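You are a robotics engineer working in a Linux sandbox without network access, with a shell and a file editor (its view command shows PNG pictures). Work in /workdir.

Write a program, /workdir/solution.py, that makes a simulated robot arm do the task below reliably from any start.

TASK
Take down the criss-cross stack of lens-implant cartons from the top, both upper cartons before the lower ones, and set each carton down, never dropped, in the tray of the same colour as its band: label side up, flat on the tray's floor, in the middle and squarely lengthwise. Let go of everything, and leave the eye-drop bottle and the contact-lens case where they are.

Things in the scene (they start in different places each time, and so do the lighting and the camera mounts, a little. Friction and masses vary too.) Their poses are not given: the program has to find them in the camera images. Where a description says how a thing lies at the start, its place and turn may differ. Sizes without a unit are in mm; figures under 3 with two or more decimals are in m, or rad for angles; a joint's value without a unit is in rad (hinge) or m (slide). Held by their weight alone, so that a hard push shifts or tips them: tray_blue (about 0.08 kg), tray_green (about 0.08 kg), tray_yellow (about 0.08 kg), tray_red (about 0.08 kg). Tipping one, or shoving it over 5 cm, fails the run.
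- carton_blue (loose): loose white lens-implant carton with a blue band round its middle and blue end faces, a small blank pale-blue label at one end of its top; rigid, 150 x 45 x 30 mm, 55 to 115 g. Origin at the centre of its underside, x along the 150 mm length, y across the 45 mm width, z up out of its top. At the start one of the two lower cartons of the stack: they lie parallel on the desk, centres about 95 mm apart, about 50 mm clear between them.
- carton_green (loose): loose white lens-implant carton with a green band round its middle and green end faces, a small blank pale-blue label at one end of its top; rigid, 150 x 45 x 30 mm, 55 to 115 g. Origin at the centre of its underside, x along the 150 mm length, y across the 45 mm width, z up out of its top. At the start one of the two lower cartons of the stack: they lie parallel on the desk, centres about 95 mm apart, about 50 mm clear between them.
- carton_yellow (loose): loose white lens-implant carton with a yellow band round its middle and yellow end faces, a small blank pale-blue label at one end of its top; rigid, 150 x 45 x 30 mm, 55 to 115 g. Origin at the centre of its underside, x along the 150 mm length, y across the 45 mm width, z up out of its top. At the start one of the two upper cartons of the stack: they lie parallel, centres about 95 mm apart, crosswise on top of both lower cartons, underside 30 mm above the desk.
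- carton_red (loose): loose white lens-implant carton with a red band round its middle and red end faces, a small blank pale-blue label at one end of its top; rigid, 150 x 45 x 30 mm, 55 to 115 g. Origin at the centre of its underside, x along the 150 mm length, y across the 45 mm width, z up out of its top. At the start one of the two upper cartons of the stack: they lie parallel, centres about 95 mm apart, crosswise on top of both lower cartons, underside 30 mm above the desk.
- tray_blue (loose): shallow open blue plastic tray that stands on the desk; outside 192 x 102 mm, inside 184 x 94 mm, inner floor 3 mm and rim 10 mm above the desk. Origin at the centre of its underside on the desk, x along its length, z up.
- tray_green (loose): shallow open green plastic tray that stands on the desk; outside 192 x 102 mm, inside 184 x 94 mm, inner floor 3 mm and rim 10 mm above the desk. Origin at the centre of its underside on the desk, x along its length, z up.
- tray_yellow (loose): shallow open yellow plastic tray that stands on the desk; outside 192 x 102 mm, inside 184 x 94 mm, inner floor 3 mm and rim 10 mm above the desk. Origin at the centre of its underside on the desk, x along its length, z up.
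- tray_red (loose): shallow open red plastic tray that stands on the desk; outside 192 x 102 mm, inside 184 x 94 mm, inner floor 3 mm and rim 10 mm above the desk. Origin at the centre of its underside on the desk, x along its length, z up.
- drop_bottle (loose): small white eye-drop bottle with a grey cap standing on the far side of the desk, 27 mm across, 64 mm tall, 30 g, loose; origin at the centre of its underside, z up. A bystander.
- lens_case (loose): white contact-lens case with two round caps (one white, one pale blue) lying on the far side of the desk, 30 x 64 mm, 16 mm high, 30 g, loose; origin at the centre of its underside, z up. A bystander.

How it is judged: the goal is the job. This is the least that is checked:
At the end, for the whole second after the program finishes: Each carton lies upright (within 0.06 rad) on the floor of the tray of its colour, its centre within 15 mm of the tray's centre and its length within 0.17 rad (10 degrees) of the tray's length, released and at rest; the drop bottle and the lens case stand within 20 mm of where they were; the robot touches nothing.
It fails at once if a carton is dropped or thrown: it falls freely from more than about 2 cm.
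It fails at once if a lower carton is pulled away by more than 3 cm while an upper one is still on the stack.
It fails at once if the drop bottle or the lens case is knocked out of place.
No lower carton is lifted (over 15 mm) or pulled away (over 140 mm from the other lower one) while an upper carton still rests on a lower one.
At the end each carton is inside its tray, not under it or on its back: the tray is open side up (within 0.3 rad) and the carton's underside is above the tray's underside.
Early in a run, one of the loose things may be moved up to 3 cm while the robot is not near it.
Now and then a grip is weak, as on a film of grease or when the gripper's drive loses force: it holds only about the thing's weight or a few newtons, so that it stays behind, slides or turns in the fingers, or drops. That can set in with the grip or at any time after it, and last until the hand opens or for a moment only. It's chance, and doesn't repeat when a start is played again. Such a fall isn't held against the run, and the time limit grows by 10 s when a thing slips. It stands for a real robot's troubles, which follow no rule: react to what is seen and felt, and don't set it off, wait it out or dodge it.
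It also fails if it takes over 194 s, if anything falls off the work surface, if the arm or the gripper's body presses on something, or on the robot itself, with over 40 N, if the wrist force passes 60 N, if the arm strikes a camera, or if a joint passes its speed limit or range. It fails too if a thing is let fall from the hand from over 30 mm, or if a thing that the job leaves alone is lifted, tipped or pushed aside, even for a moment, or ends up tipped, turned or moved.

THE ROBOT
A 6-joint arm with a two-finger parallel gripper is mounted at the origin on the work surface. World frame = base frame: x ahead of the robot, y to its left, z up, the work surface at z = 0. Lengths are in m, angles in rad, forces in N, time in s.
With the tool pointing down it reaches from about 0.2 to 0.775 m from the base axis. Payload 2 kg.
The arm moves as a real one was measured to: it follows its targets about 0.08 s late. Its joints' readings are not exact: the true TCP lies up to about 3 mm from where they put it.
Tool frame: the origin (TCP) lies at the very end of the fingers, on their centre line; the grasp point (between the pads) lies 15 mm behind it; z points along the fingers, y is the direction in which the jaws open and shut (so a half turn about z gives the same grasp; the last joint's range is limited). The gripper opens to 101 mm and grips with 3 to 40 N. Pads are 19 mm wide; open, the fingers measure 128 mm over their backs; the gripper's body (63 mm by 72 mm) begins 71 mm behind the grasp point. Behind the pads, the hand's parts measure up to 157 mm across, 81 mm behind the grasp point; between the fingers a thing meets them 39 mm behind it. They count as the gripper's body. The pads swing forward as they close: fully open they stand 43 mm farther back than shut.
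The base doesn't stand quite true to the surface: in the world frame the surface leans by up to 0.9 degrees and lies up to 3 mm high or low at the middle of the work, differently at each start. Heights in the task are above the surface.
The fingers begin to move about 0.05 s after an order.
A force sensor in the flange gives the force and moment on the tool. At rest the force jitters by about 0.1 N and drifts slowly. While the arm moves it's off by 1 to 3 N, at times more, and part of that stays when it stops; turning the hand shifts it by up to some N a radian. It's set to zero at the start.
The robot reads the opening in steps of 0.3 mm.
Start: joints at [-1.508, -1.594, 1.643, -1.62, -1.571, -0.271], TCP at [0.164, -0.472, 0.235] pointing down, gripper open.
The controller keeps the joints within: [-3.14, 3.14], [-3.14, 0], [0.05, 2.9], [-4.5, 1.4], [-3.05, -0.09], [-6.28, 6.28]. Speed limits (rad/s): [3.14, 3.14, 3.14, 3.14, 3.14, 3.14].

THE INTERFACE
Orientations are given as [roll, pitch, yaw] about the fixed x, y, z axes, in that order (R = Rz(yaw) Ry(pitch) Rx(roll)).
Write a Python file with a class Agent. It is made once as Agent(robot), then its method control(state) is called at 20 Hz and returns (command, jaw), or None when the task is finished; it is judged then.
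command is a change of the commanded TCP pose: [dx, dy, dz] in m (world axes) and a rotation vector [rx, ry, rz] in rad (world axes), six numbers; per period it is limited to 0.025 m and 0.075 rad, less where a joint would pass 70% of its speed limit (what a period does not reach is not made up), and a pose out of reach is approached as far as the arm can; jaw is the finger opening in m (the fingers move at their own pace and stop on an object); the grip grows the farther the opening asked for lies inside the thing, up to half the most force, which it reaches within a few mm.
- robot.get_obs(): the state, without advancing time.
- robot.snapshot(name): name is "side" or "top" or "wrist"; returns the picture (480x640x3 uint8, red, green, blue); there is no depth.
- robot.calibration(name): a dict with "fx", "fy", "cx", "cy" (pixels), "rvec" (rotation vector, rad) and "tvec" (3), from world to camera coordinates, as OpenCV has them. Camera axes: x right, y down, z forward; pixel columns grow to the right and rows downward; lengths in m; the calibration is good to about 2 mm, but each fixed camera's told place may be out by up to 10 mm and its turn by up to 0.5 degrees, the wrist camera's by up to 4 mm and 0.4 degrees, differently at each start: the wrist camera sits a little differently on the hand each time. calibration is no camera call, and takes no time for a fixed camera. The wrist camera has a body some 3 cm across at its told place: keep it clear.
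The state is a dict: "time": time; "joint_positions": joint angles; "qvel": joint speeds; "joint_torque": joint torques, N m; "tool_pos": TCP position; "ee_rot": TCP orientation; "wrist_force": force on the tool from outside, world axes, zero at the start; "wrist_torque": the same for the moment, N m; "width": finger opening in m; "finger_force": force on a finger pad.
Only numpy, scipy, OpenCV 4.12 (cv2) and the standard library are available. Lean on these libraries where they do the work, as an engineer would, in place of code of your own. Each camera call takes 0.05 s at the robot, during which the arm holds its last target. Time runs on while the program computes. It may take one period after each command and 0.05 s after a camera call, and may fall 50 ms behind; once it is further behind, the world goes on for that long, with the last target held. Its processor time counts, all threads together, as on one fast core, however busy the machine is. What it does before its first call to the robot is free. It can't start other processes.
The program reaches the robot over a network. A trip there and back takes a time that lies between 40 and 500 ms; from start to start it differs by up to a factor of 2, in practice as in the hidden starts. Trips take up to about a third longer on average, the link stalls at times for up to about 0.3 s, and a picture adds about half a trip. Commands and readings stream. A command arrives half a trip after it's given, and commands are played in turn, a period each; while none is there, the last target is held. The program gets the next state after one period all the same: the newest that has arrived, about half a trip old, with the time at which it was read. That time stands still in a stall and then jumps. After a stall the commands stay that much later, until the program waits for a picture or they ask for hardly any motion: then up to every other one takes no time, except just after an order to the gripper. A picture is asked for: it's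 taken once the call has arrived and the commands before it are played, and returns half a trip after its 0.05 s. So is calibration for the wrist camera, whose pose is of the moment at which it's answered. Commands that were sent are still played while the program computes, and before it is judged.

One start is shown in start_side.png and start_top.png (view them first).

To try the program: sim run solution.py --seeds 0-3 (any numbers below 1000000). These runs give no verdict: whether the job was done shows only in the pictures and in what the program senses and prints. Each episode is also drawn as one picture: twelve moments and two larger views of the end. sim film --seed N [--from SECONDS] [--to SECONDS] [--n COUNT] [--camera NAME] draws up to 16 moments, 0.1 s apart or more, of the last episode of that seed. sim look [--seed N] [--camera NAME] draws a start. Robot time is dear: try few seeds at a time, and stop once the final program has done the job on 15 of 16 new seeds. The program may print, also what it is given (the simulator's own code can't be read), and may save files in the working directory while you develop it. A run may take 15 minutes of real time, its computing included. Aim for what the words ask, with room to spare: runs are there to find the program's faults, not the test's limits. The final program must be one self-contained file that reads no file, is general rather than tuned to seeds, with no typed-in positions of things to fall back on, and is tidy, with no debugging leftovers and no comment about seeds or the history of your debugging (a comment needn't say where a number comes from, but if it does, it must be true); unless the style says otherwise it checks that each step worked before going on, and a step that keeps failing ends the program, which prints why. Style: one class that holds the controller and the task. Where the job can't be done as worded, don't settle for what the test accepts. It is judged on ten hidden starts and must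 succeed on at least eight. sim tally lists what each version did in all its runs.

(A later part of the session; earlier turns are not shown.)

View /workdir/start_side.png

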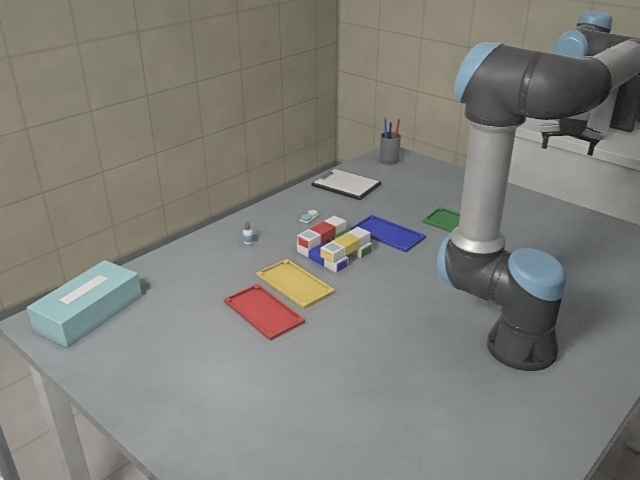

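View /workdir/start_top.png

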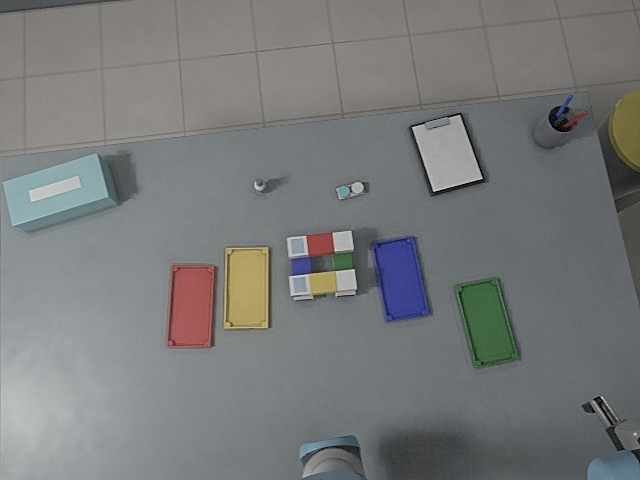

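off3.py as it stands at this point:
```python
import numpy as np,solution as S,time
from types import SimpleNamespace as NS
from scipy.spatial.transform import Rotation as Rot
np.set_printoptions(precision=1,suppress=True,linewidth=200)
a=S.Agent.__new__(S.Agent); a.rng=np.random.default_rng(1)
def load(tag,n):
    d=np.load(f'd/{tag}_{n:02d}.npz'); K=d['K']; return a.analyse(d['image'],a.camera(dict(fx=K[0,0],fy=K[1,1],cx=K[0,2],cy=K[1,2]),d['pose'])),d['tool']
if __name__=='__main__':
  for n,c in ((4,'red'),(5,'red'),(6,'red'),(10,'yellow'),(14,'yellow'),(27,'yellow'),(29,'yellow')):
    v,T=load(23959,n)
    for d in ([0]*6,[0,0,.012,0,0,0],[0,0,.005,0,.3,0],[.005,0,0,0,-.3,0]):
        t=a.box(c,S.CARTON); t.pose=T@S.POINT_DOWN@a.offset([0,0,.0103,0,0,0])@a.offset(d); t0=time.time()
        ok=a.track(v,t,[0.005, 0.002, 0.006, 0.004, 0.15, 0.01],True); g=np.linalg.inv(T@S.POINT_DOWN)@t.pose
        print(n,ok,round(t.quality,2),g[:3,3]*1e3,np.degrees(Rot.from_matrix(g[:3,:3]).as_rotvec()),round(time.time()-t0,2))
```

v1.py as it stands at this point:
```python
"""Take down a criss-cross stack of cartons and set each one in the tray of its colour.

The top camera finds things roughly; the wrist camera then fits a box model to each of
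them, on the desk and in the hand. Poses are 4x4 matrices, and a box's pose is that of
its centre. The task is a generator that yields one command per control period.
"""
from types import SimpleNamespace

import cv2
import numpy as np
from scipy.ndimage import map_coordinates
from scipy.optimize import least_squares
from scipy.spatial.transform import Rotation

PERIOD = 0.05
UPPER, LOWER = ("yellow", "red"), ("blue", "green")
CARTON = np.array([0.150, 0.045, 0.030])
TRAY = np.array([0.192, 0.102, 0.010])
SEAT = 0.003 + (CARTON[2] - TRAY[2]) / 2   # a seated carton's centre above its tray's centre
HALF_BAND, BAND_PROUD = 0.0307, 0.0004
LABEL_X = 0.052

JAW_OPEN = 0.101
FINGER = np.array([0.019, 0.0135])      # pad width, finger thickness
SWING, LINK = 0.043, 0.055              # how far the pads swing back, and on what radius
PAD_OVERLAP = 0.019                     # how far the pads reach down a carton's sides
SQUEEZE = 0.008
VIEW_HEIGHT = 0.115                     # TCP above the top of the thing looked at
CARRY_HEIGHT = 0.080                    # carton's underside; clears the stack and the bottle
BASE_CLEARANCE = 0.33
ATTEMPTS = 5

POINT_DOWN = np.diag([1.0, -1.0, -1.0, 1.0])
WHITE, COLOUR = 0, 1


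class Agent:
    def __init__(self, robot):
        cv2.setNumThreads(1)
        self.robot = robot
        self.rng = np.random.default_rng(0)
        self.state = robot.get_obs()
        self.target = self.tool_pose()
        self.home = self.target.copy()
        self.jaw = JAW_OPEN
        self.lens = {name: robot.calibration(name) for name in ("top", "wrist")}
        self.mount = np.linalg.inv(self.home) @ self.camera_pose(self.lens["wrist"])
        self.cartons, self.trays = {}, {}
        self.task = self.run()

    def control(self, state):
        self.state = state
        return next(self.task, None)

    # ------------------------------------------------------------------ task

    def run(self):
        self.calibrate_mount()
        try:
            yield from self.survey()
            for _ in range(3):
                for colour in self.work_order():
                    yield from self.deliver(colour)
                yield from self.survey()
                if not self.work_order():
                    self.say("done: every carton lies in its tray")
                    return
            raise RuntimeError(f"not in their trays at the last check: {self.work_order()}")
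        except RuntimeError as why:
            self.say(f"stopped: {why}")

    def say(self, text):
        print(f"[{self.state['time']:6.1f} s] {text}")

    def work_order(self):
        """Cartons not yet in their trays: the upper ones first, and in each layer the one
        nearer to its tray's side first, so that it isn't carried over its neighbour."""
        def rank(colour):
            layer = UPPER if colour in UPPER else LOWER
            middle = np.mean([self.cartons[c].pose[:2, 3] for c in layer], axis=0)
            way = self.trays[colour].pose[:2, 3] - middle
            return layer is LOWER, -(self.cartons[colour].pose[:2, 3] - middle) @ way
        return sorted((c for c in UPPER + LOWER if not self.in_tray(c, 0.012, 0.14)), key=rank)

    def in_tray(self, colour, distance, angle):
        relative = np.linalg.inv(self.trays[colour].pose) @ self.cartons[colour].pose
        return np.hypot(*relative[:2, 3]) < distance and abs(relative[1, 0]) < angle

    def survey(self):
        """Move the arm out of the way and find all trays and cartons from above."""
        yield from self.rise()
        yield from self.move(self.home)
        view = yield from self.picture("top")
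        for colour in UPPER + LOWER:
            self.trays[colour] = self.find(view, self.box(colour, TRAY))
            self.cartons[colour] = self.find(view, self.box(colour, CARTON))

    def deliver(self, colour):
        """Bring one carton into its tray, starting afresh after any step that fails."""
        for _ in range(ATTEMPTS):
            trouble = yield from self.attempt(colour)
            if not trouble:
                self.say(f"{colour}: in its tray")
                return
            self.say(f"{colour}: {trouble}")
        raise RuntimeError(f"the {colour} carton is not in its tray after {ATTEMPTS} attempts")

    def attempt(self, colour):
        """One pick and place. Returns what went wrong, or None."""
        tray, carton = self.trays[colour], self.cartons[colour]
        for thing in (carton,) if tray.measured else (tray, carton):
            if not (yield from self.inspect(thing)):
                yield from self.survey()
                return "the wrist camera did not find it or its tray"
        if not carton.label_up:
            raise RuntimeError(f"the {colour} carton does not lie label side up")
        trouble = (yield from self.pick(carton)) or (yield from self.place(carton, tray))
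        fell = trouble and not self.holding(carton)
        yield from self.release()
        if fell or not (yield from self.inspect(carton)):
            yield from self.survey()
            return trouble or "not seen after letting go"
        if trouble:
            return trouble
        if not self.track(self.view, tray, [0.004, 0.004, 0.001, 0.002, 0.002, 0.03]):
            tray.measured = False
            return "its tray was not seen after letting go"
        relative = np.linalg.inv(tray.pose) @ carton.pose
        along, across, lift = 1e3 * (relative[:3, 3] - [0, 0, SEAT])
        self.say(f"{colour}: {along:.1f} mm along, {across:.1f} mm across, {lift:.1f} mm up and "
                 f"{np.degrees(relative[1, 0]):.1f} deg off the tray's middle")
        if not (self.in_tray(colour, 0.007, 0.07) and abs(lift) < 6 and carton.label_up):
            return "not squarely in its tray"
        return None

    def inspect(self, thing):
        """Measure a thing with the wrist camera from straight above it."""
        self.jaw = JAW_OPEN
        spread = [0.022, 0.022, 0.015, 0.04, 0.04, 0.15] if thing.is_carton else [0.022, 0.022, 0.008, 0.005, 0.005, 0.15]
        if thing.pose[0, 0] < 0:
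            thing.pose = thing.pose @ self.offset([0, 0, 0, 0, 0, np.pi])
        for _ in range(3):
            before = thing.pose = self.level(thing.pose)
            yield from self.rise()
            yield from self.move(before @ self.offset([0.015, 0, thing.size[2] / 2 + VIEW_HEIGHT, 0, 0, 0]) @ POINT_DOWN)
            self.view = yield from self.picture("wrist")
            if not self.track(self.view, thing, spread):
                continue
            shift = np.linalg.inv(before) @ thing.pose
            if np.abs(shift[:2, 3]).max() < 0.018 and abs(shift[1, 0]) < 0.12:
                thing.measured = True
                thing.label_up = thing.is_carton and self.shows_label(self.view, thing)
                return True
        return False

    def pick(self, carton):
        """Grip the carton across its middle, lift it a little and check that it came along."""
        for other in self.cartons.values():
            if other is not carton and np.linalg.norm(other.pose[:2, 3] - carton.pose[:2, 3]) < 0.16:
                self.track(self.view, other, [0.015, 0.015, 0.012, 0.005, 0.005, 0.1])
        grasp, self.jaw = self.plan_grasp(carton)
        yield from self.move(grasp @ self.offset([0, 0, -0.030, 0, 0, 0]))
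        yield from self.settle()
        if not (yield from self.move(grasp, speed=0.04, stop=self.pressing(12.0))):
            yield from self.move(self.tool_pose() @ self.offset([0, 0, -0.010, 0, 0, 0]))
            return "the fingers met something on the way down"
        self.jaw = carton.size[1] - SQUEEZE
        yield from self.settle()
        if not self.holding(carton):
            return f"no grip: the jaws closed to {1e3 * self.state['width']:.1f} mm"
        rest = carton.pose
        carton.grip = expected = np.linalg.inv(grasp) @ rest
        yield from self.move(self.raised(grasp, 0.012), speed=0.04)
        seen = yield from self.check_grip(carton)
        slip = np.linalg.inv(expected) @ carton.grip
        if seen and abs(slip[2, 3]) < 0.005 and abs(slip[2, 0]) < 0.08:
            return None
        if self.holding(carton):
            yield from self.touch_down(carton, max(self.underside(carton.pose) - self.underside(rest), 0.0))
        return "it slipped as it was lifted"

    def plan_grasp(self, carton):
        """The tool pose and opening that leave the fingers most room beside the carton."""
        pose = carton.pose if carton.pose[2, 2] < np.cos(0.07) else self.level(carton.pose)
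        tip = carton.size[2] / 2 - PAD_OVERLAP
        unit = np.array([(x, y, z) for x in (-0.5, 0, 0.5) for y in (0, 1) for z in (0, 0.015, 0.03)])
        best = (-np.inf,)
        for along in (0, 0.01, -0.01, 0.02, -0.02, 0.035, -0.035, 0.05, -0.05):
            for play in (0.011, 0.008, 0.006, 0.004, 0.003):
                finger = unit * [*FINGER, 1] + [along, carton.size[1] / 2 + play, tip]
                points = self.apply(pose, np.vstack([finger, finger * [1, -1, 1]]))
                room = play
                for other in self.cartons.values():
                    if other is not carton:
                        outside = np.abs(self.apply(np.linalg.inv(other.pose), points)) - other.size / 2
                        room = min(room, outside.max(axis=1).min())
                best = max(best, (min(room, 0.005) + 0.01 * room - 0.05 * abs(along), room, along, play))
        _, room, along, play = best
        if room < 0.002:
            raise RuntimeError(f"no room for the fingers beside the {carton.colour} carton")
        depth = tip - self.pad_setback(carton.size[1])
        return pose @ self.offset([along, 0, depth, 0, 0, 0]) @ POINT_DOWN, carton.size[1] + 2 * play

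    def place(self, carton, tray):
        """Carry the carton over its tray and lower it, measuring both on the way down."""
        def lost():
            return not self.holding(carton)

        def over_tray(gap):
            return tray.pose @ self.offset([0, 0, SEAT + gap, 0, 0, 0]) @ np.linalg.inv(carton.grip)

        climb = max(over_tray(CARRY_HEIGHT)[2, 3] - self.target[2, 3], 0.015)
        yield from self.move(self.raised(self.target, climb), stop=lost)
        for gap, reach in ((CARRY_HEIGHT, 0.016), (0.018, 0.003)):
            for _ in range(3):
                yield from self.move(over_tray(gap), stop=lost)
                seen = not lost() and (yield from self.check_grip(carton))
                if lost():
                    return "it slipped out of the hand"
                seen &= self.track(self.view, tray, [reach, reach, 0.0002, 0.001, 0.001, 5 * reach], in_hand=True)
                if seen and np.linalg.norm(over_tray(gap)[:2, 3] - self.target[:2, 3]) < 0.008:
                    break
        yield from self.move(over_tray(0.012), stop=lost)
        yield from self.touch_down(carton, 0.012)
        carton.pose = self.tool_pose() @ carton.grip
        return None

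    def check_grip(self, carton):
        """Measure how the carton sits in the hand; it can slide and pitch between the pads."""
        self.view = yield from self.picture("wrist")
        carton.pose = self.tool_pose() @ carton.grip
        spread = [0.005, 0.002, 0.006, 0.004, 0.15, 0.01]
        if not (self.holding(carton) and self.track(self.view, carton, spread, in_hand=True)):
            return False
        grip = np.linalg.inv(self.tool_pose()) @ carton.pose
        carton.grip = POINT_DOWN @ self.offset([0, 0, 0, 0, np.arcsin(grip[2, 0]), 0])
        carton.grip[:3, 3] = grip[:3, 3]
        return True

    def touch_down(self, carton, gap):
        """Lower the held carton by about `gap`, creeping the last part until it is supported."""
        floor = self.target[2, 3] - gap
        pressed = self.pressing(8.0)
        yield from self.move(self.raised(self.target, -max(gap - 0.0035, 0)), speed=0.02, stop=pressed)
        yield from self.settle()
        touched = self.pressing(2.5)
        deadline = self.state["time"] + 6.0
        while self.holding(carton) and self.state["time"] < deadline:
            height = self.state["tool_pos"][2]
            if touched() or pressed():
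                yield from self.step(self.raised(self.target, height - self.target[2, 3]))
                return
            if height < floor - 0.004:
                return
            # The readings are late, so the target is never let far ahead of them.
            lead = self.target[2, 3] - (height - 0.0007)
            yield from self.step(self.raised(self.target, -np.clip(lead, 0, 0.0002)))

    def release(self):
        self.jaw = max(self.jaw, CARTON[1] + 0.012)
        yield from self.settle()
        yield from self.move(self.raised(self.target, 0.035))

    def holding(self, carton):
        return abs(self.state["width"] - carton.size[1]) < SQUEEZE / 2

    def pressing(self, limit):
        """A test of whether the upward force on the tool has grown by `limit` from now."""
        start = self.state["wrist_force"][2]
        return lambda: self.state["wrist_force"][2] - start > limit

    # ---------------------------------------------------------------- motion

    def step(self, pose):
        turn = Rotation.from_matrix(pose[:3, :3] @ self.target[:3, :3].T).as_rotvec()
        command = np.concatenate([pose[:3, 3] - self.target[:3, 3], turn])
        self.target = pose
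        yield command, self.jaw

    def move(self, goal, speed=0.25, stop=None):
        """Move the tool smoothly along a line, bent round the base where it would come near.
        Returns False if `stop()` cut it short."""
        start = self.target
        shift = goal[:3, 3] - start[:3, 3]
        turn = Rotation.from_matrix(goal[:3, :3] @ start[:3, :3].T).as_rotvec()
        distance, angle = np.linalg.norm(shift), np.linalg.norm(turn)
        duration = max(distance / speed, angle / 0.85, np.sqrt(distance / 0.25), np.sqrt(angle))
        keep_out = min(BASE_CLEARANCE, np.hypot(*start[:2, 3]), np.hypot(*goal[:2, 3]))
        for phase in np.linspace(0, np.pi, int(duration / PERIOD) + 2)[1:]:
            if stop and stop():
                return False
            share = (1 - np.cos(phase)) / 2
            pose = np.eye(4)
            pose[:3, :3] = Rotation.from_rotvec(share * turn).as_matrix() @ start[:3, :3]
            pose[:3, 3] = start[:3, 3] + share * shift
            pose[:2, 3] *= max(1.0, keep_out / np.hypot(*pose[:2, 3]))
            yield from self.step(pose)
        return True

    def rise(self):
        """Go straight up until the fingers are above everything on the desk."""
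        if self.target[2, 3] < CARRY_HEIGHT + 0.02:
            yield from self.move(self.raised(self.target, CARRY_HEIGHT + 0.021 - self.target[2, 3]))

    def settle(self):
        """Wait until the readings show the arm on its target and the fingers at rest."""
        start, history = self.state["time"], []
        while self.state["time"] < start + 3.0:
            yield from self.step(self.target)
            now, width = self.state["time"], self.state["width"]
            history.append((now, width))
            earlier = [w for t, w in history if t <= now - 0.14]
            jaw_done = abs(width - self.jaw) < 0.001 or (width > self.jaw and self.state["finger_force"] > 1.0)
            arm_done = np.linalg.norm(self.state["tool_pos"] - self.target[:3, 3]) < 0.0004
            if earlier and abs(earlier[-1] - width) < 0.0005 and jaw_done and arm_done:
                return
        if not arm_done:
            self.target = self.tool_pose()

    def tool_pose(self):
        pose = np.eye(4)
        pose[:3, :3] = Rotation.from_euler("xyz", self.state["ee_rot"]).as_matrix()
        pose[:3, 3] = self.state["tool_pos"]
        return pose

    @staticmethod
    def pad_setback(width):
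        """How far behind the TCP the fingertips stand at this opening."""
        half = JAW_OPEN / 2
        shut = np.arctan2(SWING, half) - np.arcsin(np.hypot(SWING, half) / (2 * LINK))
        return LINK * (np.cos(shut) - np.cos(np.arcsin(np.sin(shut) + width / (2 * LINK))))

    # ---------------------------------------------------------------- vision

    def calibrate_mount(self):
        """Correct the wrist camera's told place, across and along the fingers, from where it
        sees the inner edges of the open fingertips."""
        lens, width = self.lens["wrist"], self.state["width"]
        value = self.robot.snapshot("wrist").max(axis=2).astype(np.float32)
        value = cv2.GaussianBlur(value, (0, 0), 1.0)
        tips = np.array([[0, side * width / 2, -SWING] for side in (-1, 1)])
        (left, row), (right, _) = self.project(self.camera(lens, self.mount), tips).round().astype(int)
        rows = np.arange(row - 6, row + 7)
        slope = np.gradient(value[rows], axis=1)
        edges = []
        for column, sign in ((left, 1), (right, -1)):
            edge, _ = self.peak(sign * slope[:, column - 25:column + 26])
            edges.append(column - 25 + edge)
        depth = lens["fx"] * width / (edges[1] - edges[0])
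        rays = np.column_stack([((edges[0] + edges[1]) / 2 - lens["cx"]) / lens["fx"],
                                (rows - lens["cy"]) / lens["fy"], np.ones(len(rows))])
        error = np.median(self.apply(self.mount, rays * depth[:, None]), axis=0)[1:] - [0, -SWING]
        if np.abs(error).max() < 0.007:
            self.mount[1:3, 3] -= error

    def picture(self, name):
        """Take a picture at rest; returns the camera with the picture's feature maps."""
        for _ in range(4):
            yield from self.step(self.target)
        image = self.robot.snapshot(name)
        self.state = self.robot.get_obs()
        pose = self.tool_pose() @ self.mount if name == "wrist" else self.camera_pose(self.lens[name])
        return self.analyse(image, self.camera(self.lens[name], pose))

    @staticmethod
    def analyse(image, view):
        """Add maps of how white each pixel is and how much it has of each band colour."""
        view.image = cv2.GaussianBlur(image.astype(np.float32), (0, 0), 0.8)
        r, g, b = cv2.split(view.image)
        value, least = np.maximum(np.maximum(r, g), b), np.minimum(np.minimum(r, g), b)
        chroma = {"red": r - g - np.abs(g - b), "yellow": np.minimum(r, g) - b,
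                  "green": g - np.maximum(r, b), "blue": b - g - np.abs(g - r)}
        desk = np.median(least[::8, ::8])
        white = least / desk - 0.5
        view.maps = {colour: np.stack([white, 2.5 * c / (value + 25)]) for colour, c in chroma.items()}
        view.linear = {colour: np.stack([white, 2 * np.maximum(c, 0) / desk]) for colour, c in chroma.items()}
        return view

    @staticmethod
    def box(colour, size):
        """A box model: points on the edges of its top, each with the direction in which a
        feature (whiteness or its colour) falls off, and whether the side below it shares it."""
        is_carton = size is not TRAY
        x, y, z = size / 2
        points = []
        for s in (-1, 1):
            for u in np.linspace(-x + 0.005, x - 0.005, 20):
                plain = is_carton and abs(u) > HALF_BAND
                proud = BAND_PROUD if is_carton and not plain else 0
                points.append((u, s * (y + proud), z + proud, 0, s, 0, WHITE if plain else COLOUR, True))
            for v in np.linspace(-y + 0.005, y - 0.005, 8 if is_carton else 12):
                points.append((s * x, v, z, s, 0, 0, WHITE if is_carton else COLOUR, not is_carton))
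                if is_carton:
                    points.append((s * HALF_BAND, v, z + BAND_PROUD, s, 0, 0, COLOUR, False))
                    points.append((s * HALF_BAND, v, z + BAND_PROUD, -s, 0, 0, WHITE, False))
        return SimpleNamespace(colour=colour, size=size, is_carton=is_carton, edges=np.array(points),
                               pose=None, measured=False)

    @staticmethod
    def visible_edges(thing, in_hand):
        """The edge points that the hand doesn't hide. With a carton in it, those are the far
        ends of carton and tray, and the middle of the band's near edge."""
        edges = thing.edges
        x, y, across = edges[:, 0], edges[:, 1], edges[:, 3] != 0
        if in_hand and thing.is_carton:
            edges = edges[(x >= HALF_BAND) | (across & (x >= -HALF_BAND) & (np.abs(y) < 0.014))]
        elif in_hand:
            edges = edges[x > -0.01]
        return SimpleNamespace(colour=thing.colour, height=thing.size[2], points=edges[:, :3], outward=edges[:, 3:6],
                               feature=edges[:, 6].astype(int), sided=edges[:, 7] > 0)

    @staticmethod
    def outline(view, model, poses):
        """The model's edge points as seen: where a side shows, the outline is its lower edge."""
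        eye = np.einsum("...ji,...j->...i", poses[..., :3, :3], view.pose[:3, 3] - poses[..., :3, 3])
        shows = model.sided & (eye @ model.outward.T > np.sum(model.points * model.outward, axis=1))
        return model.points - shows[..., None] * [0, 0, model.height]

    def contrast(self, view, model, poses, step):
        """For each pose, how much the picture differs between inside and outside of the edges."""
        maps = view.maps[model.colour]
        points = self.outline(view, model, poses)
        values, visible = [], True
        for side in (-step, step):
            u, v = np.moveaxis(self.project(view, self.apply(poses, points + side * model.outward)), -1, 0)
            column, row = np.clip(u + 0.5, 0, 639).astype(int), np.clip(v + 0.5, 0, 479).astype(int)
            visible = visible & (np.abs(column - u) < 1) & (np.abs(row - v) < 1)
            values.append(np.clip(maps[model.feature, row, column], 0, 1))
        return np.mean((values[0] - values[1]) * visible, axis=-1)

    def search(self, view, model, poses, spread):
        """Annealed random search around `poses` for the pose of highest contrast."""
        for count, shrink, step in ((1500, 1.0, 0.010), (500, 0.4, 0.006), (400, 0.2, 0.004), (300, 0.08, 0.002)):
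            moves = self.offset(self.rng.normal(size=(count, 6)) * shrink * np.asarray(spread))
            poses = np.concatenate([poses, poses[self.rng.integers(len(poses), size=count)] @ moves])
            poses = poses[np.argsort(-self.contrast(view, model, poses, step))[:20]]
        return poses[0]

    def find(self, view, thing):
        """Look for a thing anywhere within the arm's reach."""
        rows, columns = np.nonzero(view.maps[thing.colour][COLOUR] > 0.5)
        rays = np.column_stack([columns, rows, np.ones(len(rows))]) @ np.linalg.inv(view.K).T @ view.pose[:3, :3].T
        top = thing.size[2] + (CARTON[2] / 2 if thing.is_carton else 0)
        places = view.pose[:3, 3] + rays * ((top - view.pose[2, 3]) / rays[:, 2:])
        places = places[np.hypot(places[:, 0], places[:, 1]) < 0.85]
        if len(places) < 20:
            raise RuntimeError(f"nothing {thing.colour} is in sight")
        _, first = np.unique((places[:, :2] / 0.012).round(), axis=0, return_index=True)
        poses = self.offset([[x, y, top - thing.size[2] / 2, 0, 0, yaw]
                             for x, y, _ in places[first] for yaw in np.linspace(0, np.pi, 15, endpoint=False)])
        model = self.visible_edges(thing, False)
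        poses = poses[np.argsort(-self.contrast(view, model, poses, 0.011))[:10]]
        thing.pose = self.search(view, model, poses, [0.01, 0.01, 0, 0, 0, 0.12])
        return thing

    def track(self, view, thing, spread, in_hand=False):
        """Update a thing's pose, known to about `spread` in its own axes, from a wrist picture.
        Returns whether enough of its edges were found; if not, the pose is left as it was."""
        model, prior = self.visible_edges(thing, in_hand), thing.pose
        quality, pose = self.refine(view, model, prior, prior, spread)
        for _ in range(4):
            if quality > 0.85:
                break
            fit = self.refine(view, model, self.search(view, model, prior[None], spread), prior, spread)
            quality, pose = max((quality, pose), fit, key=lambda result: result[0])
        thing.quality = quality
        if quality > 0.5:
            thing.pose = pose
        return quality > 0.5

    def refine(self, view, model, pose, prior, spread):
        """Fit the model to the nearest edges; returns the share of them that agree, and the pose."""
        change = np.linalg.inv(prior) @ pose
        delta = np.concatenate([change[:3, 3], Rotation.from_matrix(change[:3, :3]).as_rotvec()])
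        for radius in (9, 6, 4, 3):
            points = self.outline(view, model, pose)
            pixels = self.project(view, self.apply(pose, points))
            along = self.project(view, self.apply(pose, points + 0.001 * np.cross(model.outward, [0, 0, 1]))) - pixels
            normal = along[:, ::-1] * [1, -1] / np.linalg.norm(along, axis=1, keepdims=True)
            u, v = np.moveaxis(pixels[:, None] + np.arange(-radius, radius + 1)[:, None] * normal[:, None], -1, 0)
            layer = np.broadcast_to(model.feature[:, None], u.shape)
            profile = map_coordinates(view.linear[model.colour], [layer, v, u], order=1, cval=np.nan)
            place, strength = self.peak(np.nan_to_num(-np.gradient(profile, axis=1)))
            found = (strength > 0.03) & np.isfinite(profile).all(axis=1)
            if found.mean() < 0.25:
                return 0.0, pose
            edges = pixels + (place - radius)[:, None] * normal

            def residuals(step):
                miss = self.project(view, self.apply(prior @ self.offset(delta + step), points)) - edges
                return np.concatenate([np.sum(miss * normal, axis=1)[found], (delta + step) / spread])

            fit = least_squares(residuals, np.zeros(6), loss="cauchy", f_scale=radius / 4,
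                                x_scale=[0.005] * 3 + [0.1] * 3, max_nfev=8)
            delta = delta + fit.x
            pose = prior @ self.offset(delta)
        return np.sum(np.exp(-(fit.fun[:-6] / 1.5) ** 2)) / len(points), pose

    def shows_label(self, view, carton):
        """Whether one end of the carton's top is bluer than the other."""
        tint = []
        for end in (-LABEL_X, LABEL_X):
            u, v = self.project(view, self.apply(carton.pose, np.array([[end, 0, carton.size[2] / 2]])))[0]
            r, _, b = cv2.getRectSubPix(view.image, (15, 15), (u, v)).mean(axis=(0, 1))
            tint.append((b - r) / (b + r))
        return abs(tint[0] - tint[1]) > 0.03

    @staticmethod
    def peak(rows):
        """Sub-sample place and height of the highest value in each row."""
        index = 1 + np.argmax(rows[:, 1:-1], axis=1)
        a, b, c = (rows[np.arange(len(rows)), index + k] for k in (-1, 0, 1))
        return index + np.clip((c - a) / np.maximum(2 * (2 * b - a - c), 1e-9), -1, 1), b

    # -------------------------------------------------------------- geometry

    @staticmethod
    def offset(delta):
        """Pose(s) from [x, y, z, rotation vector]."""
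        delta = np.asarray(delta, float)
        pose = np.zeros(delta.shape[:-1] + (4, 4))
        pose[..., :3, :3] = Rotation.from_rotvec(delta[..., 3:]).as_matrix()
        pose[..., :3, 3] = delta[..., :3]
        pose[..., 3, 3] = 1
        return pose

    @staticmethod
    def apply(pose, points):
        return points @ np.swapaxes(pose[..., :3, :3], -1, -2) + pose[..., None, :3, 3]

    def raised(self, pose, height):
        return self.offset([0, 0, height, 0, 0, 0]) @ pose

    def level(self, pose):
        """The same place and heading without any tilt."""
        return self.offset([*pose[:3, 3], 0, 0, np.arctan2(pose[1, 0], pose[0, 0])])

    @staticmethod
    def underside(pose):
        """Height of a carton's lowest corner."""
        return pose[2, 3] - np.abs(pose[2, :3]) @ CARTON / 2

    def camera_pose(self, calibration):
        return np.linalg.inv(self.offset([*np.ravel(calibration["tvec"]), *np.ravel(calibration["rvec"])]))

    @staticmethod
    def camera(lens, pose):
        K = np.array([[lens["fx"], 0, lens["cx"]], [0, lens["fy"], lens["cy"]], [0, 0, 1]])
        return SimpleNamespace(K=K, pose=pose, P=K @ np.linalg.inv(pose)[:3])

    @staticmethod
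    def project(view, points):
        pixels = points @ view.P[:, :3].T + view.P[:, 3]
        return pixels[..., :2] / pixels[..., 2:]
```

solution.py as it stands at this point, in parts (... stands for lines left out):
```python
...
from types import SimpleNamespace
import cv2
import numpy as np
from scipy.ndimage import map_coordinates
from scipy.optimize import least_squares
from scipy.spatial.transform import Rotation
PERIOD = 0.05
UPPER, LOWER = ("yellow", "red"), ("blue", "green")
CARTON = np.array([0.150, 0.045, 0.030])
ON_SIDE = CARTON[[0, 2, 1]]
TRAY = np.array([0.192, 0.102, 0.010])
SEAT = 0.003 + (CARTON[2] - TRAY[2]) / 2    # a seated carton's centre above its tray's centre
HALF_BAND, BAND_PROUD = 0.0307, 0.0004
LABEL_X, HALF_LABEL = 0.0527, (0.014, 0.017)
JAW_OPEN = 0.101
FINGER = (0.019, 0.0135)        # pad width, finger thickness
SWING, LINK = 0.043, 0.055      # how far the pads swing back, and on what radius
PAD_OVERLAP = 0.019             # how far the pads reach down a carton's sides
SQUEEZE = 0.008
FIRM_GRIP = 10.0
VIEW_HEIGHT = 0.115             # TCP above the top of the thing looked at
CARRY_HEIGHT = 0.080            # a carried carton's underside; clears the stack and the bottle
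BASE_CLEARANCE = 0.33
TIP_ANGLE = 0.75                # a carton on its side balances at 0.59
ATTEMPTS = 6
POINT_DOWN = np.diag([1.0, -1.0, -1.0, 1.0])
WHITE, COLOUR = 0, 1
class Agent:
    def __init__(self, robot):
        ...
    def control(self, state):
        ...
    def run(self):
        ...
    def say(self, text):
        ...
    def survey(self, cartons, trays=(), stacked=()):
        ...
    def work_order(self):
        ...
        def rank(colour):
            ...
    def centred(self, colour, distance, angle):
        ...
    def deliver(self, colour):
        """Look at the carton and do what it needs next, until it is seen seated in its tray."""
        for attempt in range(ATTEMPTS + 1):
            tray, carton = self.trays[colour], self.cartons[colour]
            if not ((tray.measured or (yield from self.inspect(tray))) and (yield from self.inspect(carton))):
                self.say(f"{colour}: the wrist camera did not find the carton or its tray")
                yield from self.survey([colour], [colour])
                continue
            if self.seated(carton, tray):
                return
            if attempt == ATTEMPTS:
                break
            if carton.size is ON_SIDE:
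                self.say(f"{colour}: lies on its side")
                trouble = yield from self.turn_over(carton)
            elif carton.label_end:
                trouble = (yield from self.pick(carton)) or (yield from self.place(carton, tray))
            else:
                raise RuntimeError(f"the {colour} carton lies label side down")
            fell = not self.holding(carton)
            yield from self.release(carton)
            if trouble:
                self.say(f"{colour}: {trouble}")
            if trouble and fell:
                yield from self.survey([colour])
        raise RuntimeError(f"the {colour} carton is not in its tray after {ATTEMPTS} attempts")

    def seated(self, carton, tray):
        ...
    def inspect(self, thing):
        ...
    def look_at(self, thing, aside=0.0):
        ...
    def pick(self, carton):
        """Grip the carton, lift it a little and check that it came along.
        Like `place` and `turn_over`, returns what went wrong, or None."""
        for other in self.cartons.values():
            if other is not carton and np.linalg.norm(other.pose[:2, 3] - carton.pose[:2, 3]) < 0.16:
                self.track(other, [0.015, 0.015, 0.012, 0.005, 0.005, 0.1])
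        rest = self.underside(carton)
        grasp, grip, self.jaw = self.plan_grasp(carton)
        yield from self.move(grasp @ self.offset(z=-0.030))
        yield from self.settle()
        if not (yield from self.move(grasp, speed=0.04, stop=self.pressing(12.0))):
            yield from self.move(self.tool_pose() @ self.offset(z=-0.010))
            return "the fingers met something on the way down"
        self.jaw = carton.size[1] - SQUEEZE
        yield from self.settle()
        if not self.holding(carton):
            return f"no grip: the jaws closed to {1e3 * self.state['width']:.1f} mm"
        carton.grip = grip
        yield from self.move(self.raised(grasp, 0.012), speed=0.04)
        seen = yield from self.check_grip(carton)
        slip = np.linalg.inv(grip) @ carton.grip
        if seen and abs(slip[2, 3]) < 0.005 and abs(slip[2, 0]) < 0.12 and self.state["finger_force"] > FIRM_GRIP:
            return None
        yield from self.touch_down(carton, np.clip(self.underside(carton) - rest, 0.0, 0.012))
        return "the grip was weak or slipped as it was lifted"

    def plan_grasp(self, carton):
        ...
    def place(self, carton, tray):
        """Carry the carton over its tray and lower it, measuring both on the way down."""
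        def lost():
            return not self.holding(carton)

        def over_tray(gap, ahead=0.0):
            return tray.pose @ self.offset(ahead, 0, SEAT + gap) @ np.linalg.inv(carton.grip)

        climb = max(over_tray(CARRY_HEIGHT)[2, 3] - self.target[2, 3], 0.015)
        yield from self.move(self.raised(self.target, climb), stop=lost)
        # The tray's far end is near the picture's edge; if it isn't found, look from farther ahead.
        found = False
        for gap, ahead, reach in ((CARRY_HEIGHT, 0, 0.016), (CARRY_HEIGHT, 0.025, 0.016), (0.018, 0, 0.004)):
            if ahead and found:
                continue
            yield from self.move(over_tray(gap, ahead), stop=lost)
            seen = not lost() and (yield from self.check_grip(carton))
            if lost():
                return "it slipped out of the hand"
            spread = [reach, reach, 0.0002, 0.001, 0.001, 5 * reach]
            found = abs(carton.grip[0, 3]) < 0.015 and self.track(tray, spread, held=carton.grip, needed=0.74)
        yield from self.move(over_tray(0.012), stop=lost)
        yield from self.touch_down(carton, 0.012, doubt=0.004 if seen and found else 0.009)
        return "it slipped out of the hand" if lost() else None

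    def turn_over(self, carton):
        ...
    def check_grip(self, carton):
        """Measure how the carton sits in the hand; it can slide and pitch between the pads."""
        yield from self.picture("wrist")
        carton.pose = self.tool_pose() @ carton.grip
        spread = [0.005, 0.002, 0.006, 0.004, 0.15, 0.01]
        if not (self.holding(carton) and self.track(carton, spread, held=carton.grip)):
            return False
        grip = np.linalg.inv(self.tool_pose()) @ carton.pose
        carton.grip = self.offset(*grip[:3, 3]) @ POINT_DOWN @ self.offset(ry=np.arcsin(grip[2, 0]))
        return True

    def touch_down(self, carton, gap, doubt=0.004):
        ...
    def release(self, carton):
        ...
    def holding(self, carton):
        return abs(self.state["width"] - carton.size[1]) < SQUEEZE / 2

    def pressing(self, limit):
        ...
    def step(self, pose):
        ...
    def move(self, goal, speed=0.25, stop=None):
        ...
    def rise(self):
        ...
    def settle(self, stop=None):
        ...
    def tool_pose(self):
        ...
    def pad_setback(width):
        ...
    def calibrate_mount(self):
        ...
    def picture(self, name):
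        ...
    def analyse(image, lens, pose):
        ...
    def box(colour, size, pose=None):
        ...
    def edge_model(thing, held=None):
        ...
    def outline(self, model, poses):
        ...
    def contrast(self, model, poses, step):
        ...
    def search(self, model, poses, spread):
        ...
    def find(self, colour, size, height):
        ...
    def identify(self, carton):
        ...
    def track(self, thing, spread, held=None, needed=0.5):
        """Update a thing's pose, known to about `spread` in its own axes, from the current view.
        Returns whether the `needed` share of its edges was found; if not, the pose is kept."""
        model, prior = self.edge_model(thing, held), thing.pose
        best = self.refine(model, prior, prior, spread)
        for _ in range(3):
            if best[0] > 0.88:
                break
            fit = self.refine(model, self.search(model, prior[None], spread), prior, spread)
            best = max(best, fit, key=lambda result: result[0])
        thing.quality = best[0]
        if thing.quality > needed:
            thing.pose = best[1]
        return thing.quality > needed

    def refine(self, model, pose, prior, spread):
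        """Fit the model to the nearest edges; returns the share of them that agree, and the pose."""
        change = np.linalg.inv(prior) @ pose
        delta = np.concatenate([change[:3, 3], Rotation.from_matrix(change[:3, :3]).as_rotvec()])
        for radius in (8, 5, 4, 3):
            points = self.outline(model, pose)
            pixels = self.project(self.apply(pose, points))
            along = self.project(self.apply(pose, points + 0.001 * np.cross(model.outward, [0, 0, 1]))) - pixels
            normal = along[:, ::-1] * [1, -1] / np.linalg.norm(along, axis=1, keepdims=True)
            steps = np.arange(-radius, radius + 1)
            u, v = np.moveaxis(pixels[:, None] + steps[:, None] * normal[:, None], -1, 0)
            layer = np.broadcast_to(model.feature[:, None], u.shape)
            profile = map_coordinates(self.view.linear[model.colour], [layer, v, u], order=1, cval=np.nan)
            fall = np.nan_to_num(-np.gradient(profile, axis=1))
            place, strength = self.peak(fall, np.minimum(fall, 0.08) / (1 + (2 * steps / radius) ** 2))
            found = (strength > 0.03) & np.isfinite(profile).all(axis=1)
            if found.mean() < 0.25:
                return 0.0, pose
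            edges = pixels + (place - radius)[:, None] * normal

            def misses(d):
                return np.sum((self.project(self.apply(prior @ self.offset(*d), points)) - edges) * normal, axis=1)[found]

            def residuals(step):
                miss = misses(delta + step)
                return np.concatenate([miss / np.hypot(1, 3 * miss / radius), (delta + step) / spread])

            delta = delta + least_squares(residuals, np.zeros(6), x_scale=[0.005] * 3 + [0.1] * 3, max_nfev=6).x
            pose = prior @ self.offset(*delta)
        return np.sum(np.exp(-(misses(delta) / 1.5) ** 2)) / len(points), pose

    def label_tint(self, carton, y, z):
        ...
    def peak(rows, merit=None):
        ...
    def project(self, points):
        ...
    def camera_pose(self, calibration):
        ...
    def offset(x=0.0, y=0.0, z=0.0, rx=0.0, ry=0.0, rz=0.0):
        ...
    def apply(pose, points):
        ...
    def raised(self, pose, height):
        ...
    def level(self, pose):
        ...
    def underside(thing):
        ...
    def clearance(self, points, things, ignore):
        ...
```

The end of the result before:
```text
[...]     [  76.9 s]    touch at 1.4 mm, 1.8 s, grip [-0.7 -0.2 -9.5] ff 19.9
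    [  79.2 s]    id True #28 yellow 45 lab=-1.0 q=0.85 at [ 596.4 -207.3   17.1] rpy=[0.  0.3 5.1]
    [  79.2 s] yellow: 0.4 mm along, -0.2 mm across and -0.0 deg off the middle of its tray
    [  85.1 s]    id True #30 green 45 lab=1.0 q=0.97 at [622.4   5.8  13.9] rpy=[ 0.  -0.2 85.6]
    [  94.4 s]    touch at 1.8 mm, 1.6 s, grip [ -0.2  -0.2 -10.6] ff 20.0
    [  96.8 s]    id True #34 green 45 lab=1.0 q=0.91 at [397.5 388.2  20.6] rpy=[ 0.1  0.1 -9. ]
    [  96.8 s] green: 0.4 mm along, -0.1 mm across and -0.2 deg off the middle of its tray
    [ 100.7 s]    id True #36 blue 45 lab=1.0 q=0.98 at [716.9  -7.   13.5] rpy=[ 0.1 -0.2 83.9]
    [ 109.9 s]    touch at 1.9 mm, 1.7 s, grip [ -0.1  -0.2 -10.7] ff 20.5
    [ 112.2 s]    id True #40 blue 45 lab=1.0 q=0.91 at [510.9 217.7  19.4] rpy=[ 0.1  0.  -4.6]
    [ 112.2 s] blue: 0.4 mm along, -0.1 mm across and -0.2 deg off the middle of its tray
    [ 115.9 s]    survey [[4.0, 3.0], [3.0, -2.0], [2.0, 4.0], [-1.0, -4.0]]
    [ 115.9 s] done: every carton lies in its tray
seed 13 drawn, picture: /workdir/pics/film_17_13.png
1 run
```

```bash
cd /workdir; python3 - <<'E'
s=open('solution.py').read()
def rep(a,b):
    global s
    assert s.count(a)==1,(s.count(a),a); s=s.replace(a,b)
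rep('''        return np.sum(np.exp(-(misses(delta) / 1.5) ** 2)) / len(points), pose
''','''        if np.any(np.abs(delta[:2]) > 3.5 * np.array(spread[:2])):
            return 0.0, pose
        agree, is_end = np.zeros(len(points)), model.outward[:, 0] != 0
        agree[found] = np.exp(-(misses(delta) / 1.5) ** 2)
        return np.sqrt(agree[is_end].mean() * agree[~is_end].mean()), pose
''')
rep('''        """Fit the model to the nearest edges; returns the share of them that agree, and the pose."""''','''        """Fit the model to the nearest edges. Returns a quality from 0 to 1, which is high only
        if both the edges across the thing and those along it agree, and the pose."""''')
rep("Returns whether the `needed` share of its edges was found; if not, the pose is kept.","Returns whether the fit has the `needed` quality; if not, the pose is kept.")
rep(", held=carton.grip, needed=0.74)",", held=carton.grip)")
rep("(CARRY_HEIGHT, 0, 0.016), (CARRY_HEIGHT, 0.025, 0.016), (0.018, 0, 0.004)","(CARRY_HEIGHT, 0, 0.014), (CARRY_HEIGHT, 0.025, 0.014), (0.018, 0, 0.005)")
open('solution.py','w').write(s)
E
cat > off7.py <<'E'
import numpy as np,solution as S
np.set_printoptions(precision=1,suppress=True,linewidth=200)
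a=S.Agent.__new__(S.Agent); a.rng=np.random.default_rng(1)
def load(tag,n):
    d=np.load(f'd/{tag}_{n:02d}.npz'); K=d['K']; a.view=a.analyse(d['image'],dict(fx=K[0,0],fy=K[1,1],cx=K[0,2],cy=K[1,2]),d['pose']); return d['tool']
G=a.offset(0,0,-.0103)@S.POINT_DOWN
for tag,n0,ns in ((21838,3,(6,7,8)),(50481,2,(5,6,7))):
    T=load(tag,n0); t=a.box('red',S.TRAY,T@S.POINT_DOWN@a.offset(-.015,0,-.12)); a.track(t,[0.022, 0.022, 0.008, 0.008, 0.008, 0.15]); P=t.pose; print(P[:3,3]*1e3,t.quality)
    for n in ns:
        load(tag,n)
        for k in range(4):
            t.pose=P; print(tag,n,a.track(t,[.014,.014,.0002,.001,.001,.07],held=G),round(t.quality,2),t.pose[:3,3]*1e3)
E
python3 off7.py; OMP_NUM_THREADS=1 OPENBLAS_NUM_THREADS=1 python3 bench.py
```

```text
[ 466.6 -371.1    2.7] 0.995715200927312
21838 6 False 0.28 [ 466.6 -371.1    2.7]
21838 6 False 0.28 [ 466.6 -371.1    2.7]
21838 6 False 0.28 [ 466.6 -371.1    2.7]
21838 6 False 0.28 [ 466.6 -371.1    2.7]
21838 7 True 0.77 [ 481.1 -391.3    2.7]
21838 7 True 0.77 [ 481.1 -391.3    2.7]
21838 7 True 0.77 [ 481.1 -391.3    2.7]
21838 7 True 0.77 [ 481.1 -391.3    2.7]
21838 8 False 0.29 [ 466.6 -371.1    2.7]
21838 8 False 0.28 [ 466.6 -371.1    2.7]
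21838 8 False 0.28 [ 466.6 -371.1    2.7]
21838 8 False 0.28 [ 466.6 -371.1    2.7]
[ 370.1 -424.6   -2.1] 0.9936287357608877
50481 5 False 0.0 [ 370.1 -424.6   -2.1]
50481 5 False 0.0 [ 370.1 -424.6   -2.1]
50481 5 False 0.29 [ 370.1 -424.6   -2.1]
50481 5 False 0.0 [ 370.1 -424.6   -2.1]
50481 6 False 0.29 [ 370.1 -424.6   -2.1]
50481 6 False 0.29 [ 370.1 -424.6   -2.1]
50481 6 False 0.29 [ 370.1 -424.6   -2.1]
50481 6 False 0.29 [ 370.1 -424.6   -2.1]
50481 7 False 0.29 [ 370.1 -424.6   -2.1]
50481 7 False 0.29 [ 370.1 -424.6   -2.1]
50481 7 False 0.29 [ 370.1 -424.6   -2.1]
50481 7 False 0.0 [ 370.1 -424.6   -2.1]
132 time 0.23705385381525212 0.9805731296539306 q pct [71.4 83.5 86.9 92.4]
d/21838_18.npz yellow z [51.3 51.3 51.3 51.3 51.3] tilt [0.3 0.2 0.2 0.3 0.3] q [95.4 95.4 95.4 95.4 95.4] [0. 0. 0. 0. 0.]
d/21838_19.npz yellow z [51.6 51.6 51.6 51.5 51.6] tilt [0.1 0.1 0.1 0.1 0.1] q [96.  95.9 96.  96.  95.9] [0. 0. 0. 0. 0.]
d/21838_22.npz yellow z [51.6 51.6 51.6 51.6 51.6] tilt [0.2 0.2 0.2 0.2 0.2] q [94.9 94.9 94.9 94.9 94.9] [0. 0. 0. 0. 0.]
d/406_03.npz yellow z [44.3 44.3 44.3 44.3 44.3] tilt [0.2 0.2 0.2 0.2 0.2] q [94.4 94.4 94.4 94.4 94.4] [1. 1. 1. 1. 1.]
d/406_06.npz yellow z [44.3 44.3 44.3 44.3 44.3] tilt [0.2 0.2 0.2 0.2 0.2] q [93.2 93.2 93.2 93.2 93.2] [1. 1. 1. 1. 1.]
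d/5376_07.npz red z [18.2 18.2 18.2 18.2 18.2] tilt [11.8 11.8 11.8 11.8 11.8] q [89.1 89.1 89.1 89.1 89.1] [1. 1. 1. 1. 1.]
d/5376_16.npz yellow z [35.3 35.3 35.3 35.3 35.3] tilt [15.4 15.4 15.4 15.4 15.4] q [85.9 85.9 85.9 85.9 85.9] [1. 1. 1. 1. 1.]
d/55513_13.npz yellow z [19.4 19.4 19.4 19.4 19.4] tilt [0.4 0.4 0.4 0.4 0.4] q [71.4 71.4 71.4 71.4 71.4] [1. 1. 1. 1. 1.]
```

```bash
cd /workdir; python3 - <<'E'
s=open('solution.py').read()
def rep(a,b):
    global s
    assert s.count(a)==1,(s.count(a),a); s=s.replace(a,b)
rep('''return abs(self.state["width"] - carton.size[1]) < SQUEEZE / 2''','''return self.state["width"] > carton.size[1] - SQUEEZE / 2''')
rep('''        if not self.holding(carton):
            return f"no grip''','''        if abs(self.state["width"] - carton.size[1]) > SQUEEZE / 2:
            return f"no grip''')
rep('''        yield from self.touch_down(carton, np.clip(self.underside(carton) - rest, 0.0, 0.012))
''','''        if self.holding(carton):
            gap = np.clip(self.underside(carton) - rest, 0.0, 0.012)
            yield from self.touch_down(carton, gap, doubt=0.004 if seen else 0.012)
''')
rep('''        found = False
        for gap''','''        found, seen = False, True
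        for gap''')
rep('''                continue
            yield from self.move(over_tray(gap, ahead), stop=lost)''','''                continue
            if gap < CARRY_HEIGHT and not seen:
                yield from self.move(over_tray(CARRY_HEIGHT), stop=lost)
                yield from self.touch_down(carton, CARRY_HEIGHT, doubt=0.02)
                return "it was not seen in the hand, and was set down by feel"
            yield from self.move(over_tray(gap, ahead), stop=lost)''')
rep('''            fell = not self.holding(carton)
''','''            fell = not self.holding(carton)
''')
open('solution.py','w').write(s)
E
sim run solution.py --seeds 100-107 | grep -v -e printed: -e drawn | cut -c1-130
```

```text
seed 100: ran (84.22 s, 2.2 s of it while the program computed)
  peaks (forces smoothed over 0.04 s; joint_speed as a share of its limit): {'wrist_N': 7.54, 'joint_speed': 0.54}
    [  19.5 s] red: 0.4 mm along, -0.1 mm across and 0.2 deg off the middle of its tray
    [  38.4 s] yellow: 0.9 mm along, -0.2 mm across and 0.2 deg off the middle of its tray
    [  57.4 s] blue: 0.7 mm along, 0.1 mm across and -0.0 deg off the middle of its tray
    [  77.6 s] green: 0.5 mm along, 0.0 mm across and -0.1 deg off the middle of its tray
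    [  82.5 s] done: every carton lies in its tray
seed 101: ran (74.0 s, 2.42 s of it while the program computed)
  peaks (forces smoothed over 0.04 s; joint_speed as a share of its limit): {'wrist_N': 6.92, 'joint_speed': 0.63}
    [  20.0 s] red: -0.2 mm along, -0.1 mm across and -0.2 deg off the middle of its tray
    [  36.3 s] yellow: -0.4 mm along, -0.2 mm across and -0.1 deg off the middle of its tray
    [  53.5 s] blue: -0.0 mm along, -0.0 mm across and -0.1 deg off the middle of its tray
    [  69.4 s] green: -0.1 mm along, 0.0 mm across and -0.1 deg off the middle of its tray
    [  72.3 s] done: every carton lies in its tray
seed 102: ran (81.91 s, 1.68 s of it while the program computed)
  peaks (forces smoothed over 0.04 s; joint_speed as a share of its limit): {'wrist_N': 8.32, 'joint_speed': 0.53}
    [  21.2 s] yellow: -0.1 mm along, -0.1 mm across and -0.0 deg off the middle of its tray
    [  40.1 s] red: 0.1 mm along, 0.0 mm across and -0.0 deg off the middle of its tray
    [  59.7 s] blue: 0.2 mm along, -0.2 mm across and -0.0 deg off the middle of its tray
    [  77.2 s] green: 0.2 mm along, 0.1 mm across and -0.0 deg off the middle of its tray
    [  80.2 s] done: every carton lies in its tray
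seed 103: ran (82.99 s, 3.17 s of it while the program computed)
  peaks (forces smoothed over 0.04 s; joint_speed as a share of its limit): {'wrist_N': 7.82, 'joint_speed': 0.54}
    [  22.0 s] red: 0.1 mm along, 0.0 mm across and -0.0 deg off the middle of its tray
    [  40.5 s] yellow: 0.2 mm along, -0.0 mm across and -0.1 deg off the middle of its tray
    [  60.3 s] green: -0.2 mm along, 0.0 mm across and -0.1 deg off the middle of its tray
    [  77.4 s] blue: 0.0 mm along, -0.1 mm across and -0.1 deg off the middle of its tray
    [  81.3 s] done: every carton lies in its tray
seed 104: ran (87.48 s, 2.51 s of it while the program computed)
  peaks (forces smoothed over 0.04 s; joint_speed as a share of its limit): {'wrist_N': 6.74, 'joint_speed': 0.51}
    [  21.5 s] yellow: 0.7 mm along, -0.4 mm across and 0.0 deg off the middle of its tray
    [  41.8 s] red: 0.5 mm along, -0.2 mm across and 0.0 deg off the middle of its tray
    [  61.0 s] green: 0.6 mm along, -0.1 mm across and -0.0 deg off the middle of its tray
    [  81.4 s] blue: 0.7 mm along, -0.2 mm across and 0.0 deg off the middle of its tray
    [  85.8 s] done: every carton lies in its tray
seed 105: ran (94.65 s, 3.04 s of it while the program computed)
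  peaks (forces smoothed over 0.04 s; joint_speed as a share of its limit): {'wrist_N': 8.96, 'joint_speed': 0.53}
    [  22.7 s] red: 0.6 mm along, -0.0 mm across and 0.3 deg off the middle of its tray
    [  43.7 s] yellow: 0.4 mm along, -0.1 mm across and 0.4 deg off the middle of its tray
    [  55.8 s] blue: the grip was weak or slipped as it was lifted
    [  71.1 s] blue: 0.2 mm along, 0.2 mm across and 0.2 deg off the middle of its tray
    [  89.0 s] green: 0.5 mm along, 0.1 mm across and 0.1 deg off the middle of its tray
    [  92.9 s] done: every carton lies in its tray
seed 106: ran (71.74 s, 1.81 s of it while the program computed)
  peaks (forces smoothed over 0.04 s; joint_speed as a share of its limit): {'wrist_N': 7.88, 'joint_speed': 0.48}
    [  19.2 s] red: -0.3 mm along, -0.1 mm across and -0.3 deg off the middle of its tray
    [  35.4 s] yellow: -0.5 mm along, 0.2 mm across and -0.3 deg off the middle of its tray
    [  51.8 s] blue: -0.0 mm along, 0.0 mm across and -0.0 deg off the middle of its tray
    [  68.0 s] green: -0.1 mm along, 0.4 mm across and -0.1 deg off the middle of its tray
    [  70.1 s] done: every carton lies in its tray
seed 107: ran (81.99 s, 3.48 s of it while the program computed)
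  peaks (forces smoothed over 0.04 s; joint_speed as a share of its limit): {'wrist_N': 8.19, 'joint_speed': 0.55}
    [  22.5 s] red: 0.4 mm along, 0.1 mm across and 0.3 deg off the middle of its tray
    [  42.3 s] yellow: 0.2 mm along, -0.1 mm across and 0.1 deg off the middle of its tray
    [  58.0 s] green: 0.2 mm along, 0.2 mm across and 0.0 deg off the middle of its tray
    [  77.7 s] blue: 0.4 mm along, 0.5 mm across and -0.0 deg off the middle of its tray
    [  80.3 s] done: every carton lies in its tray
8 run
```

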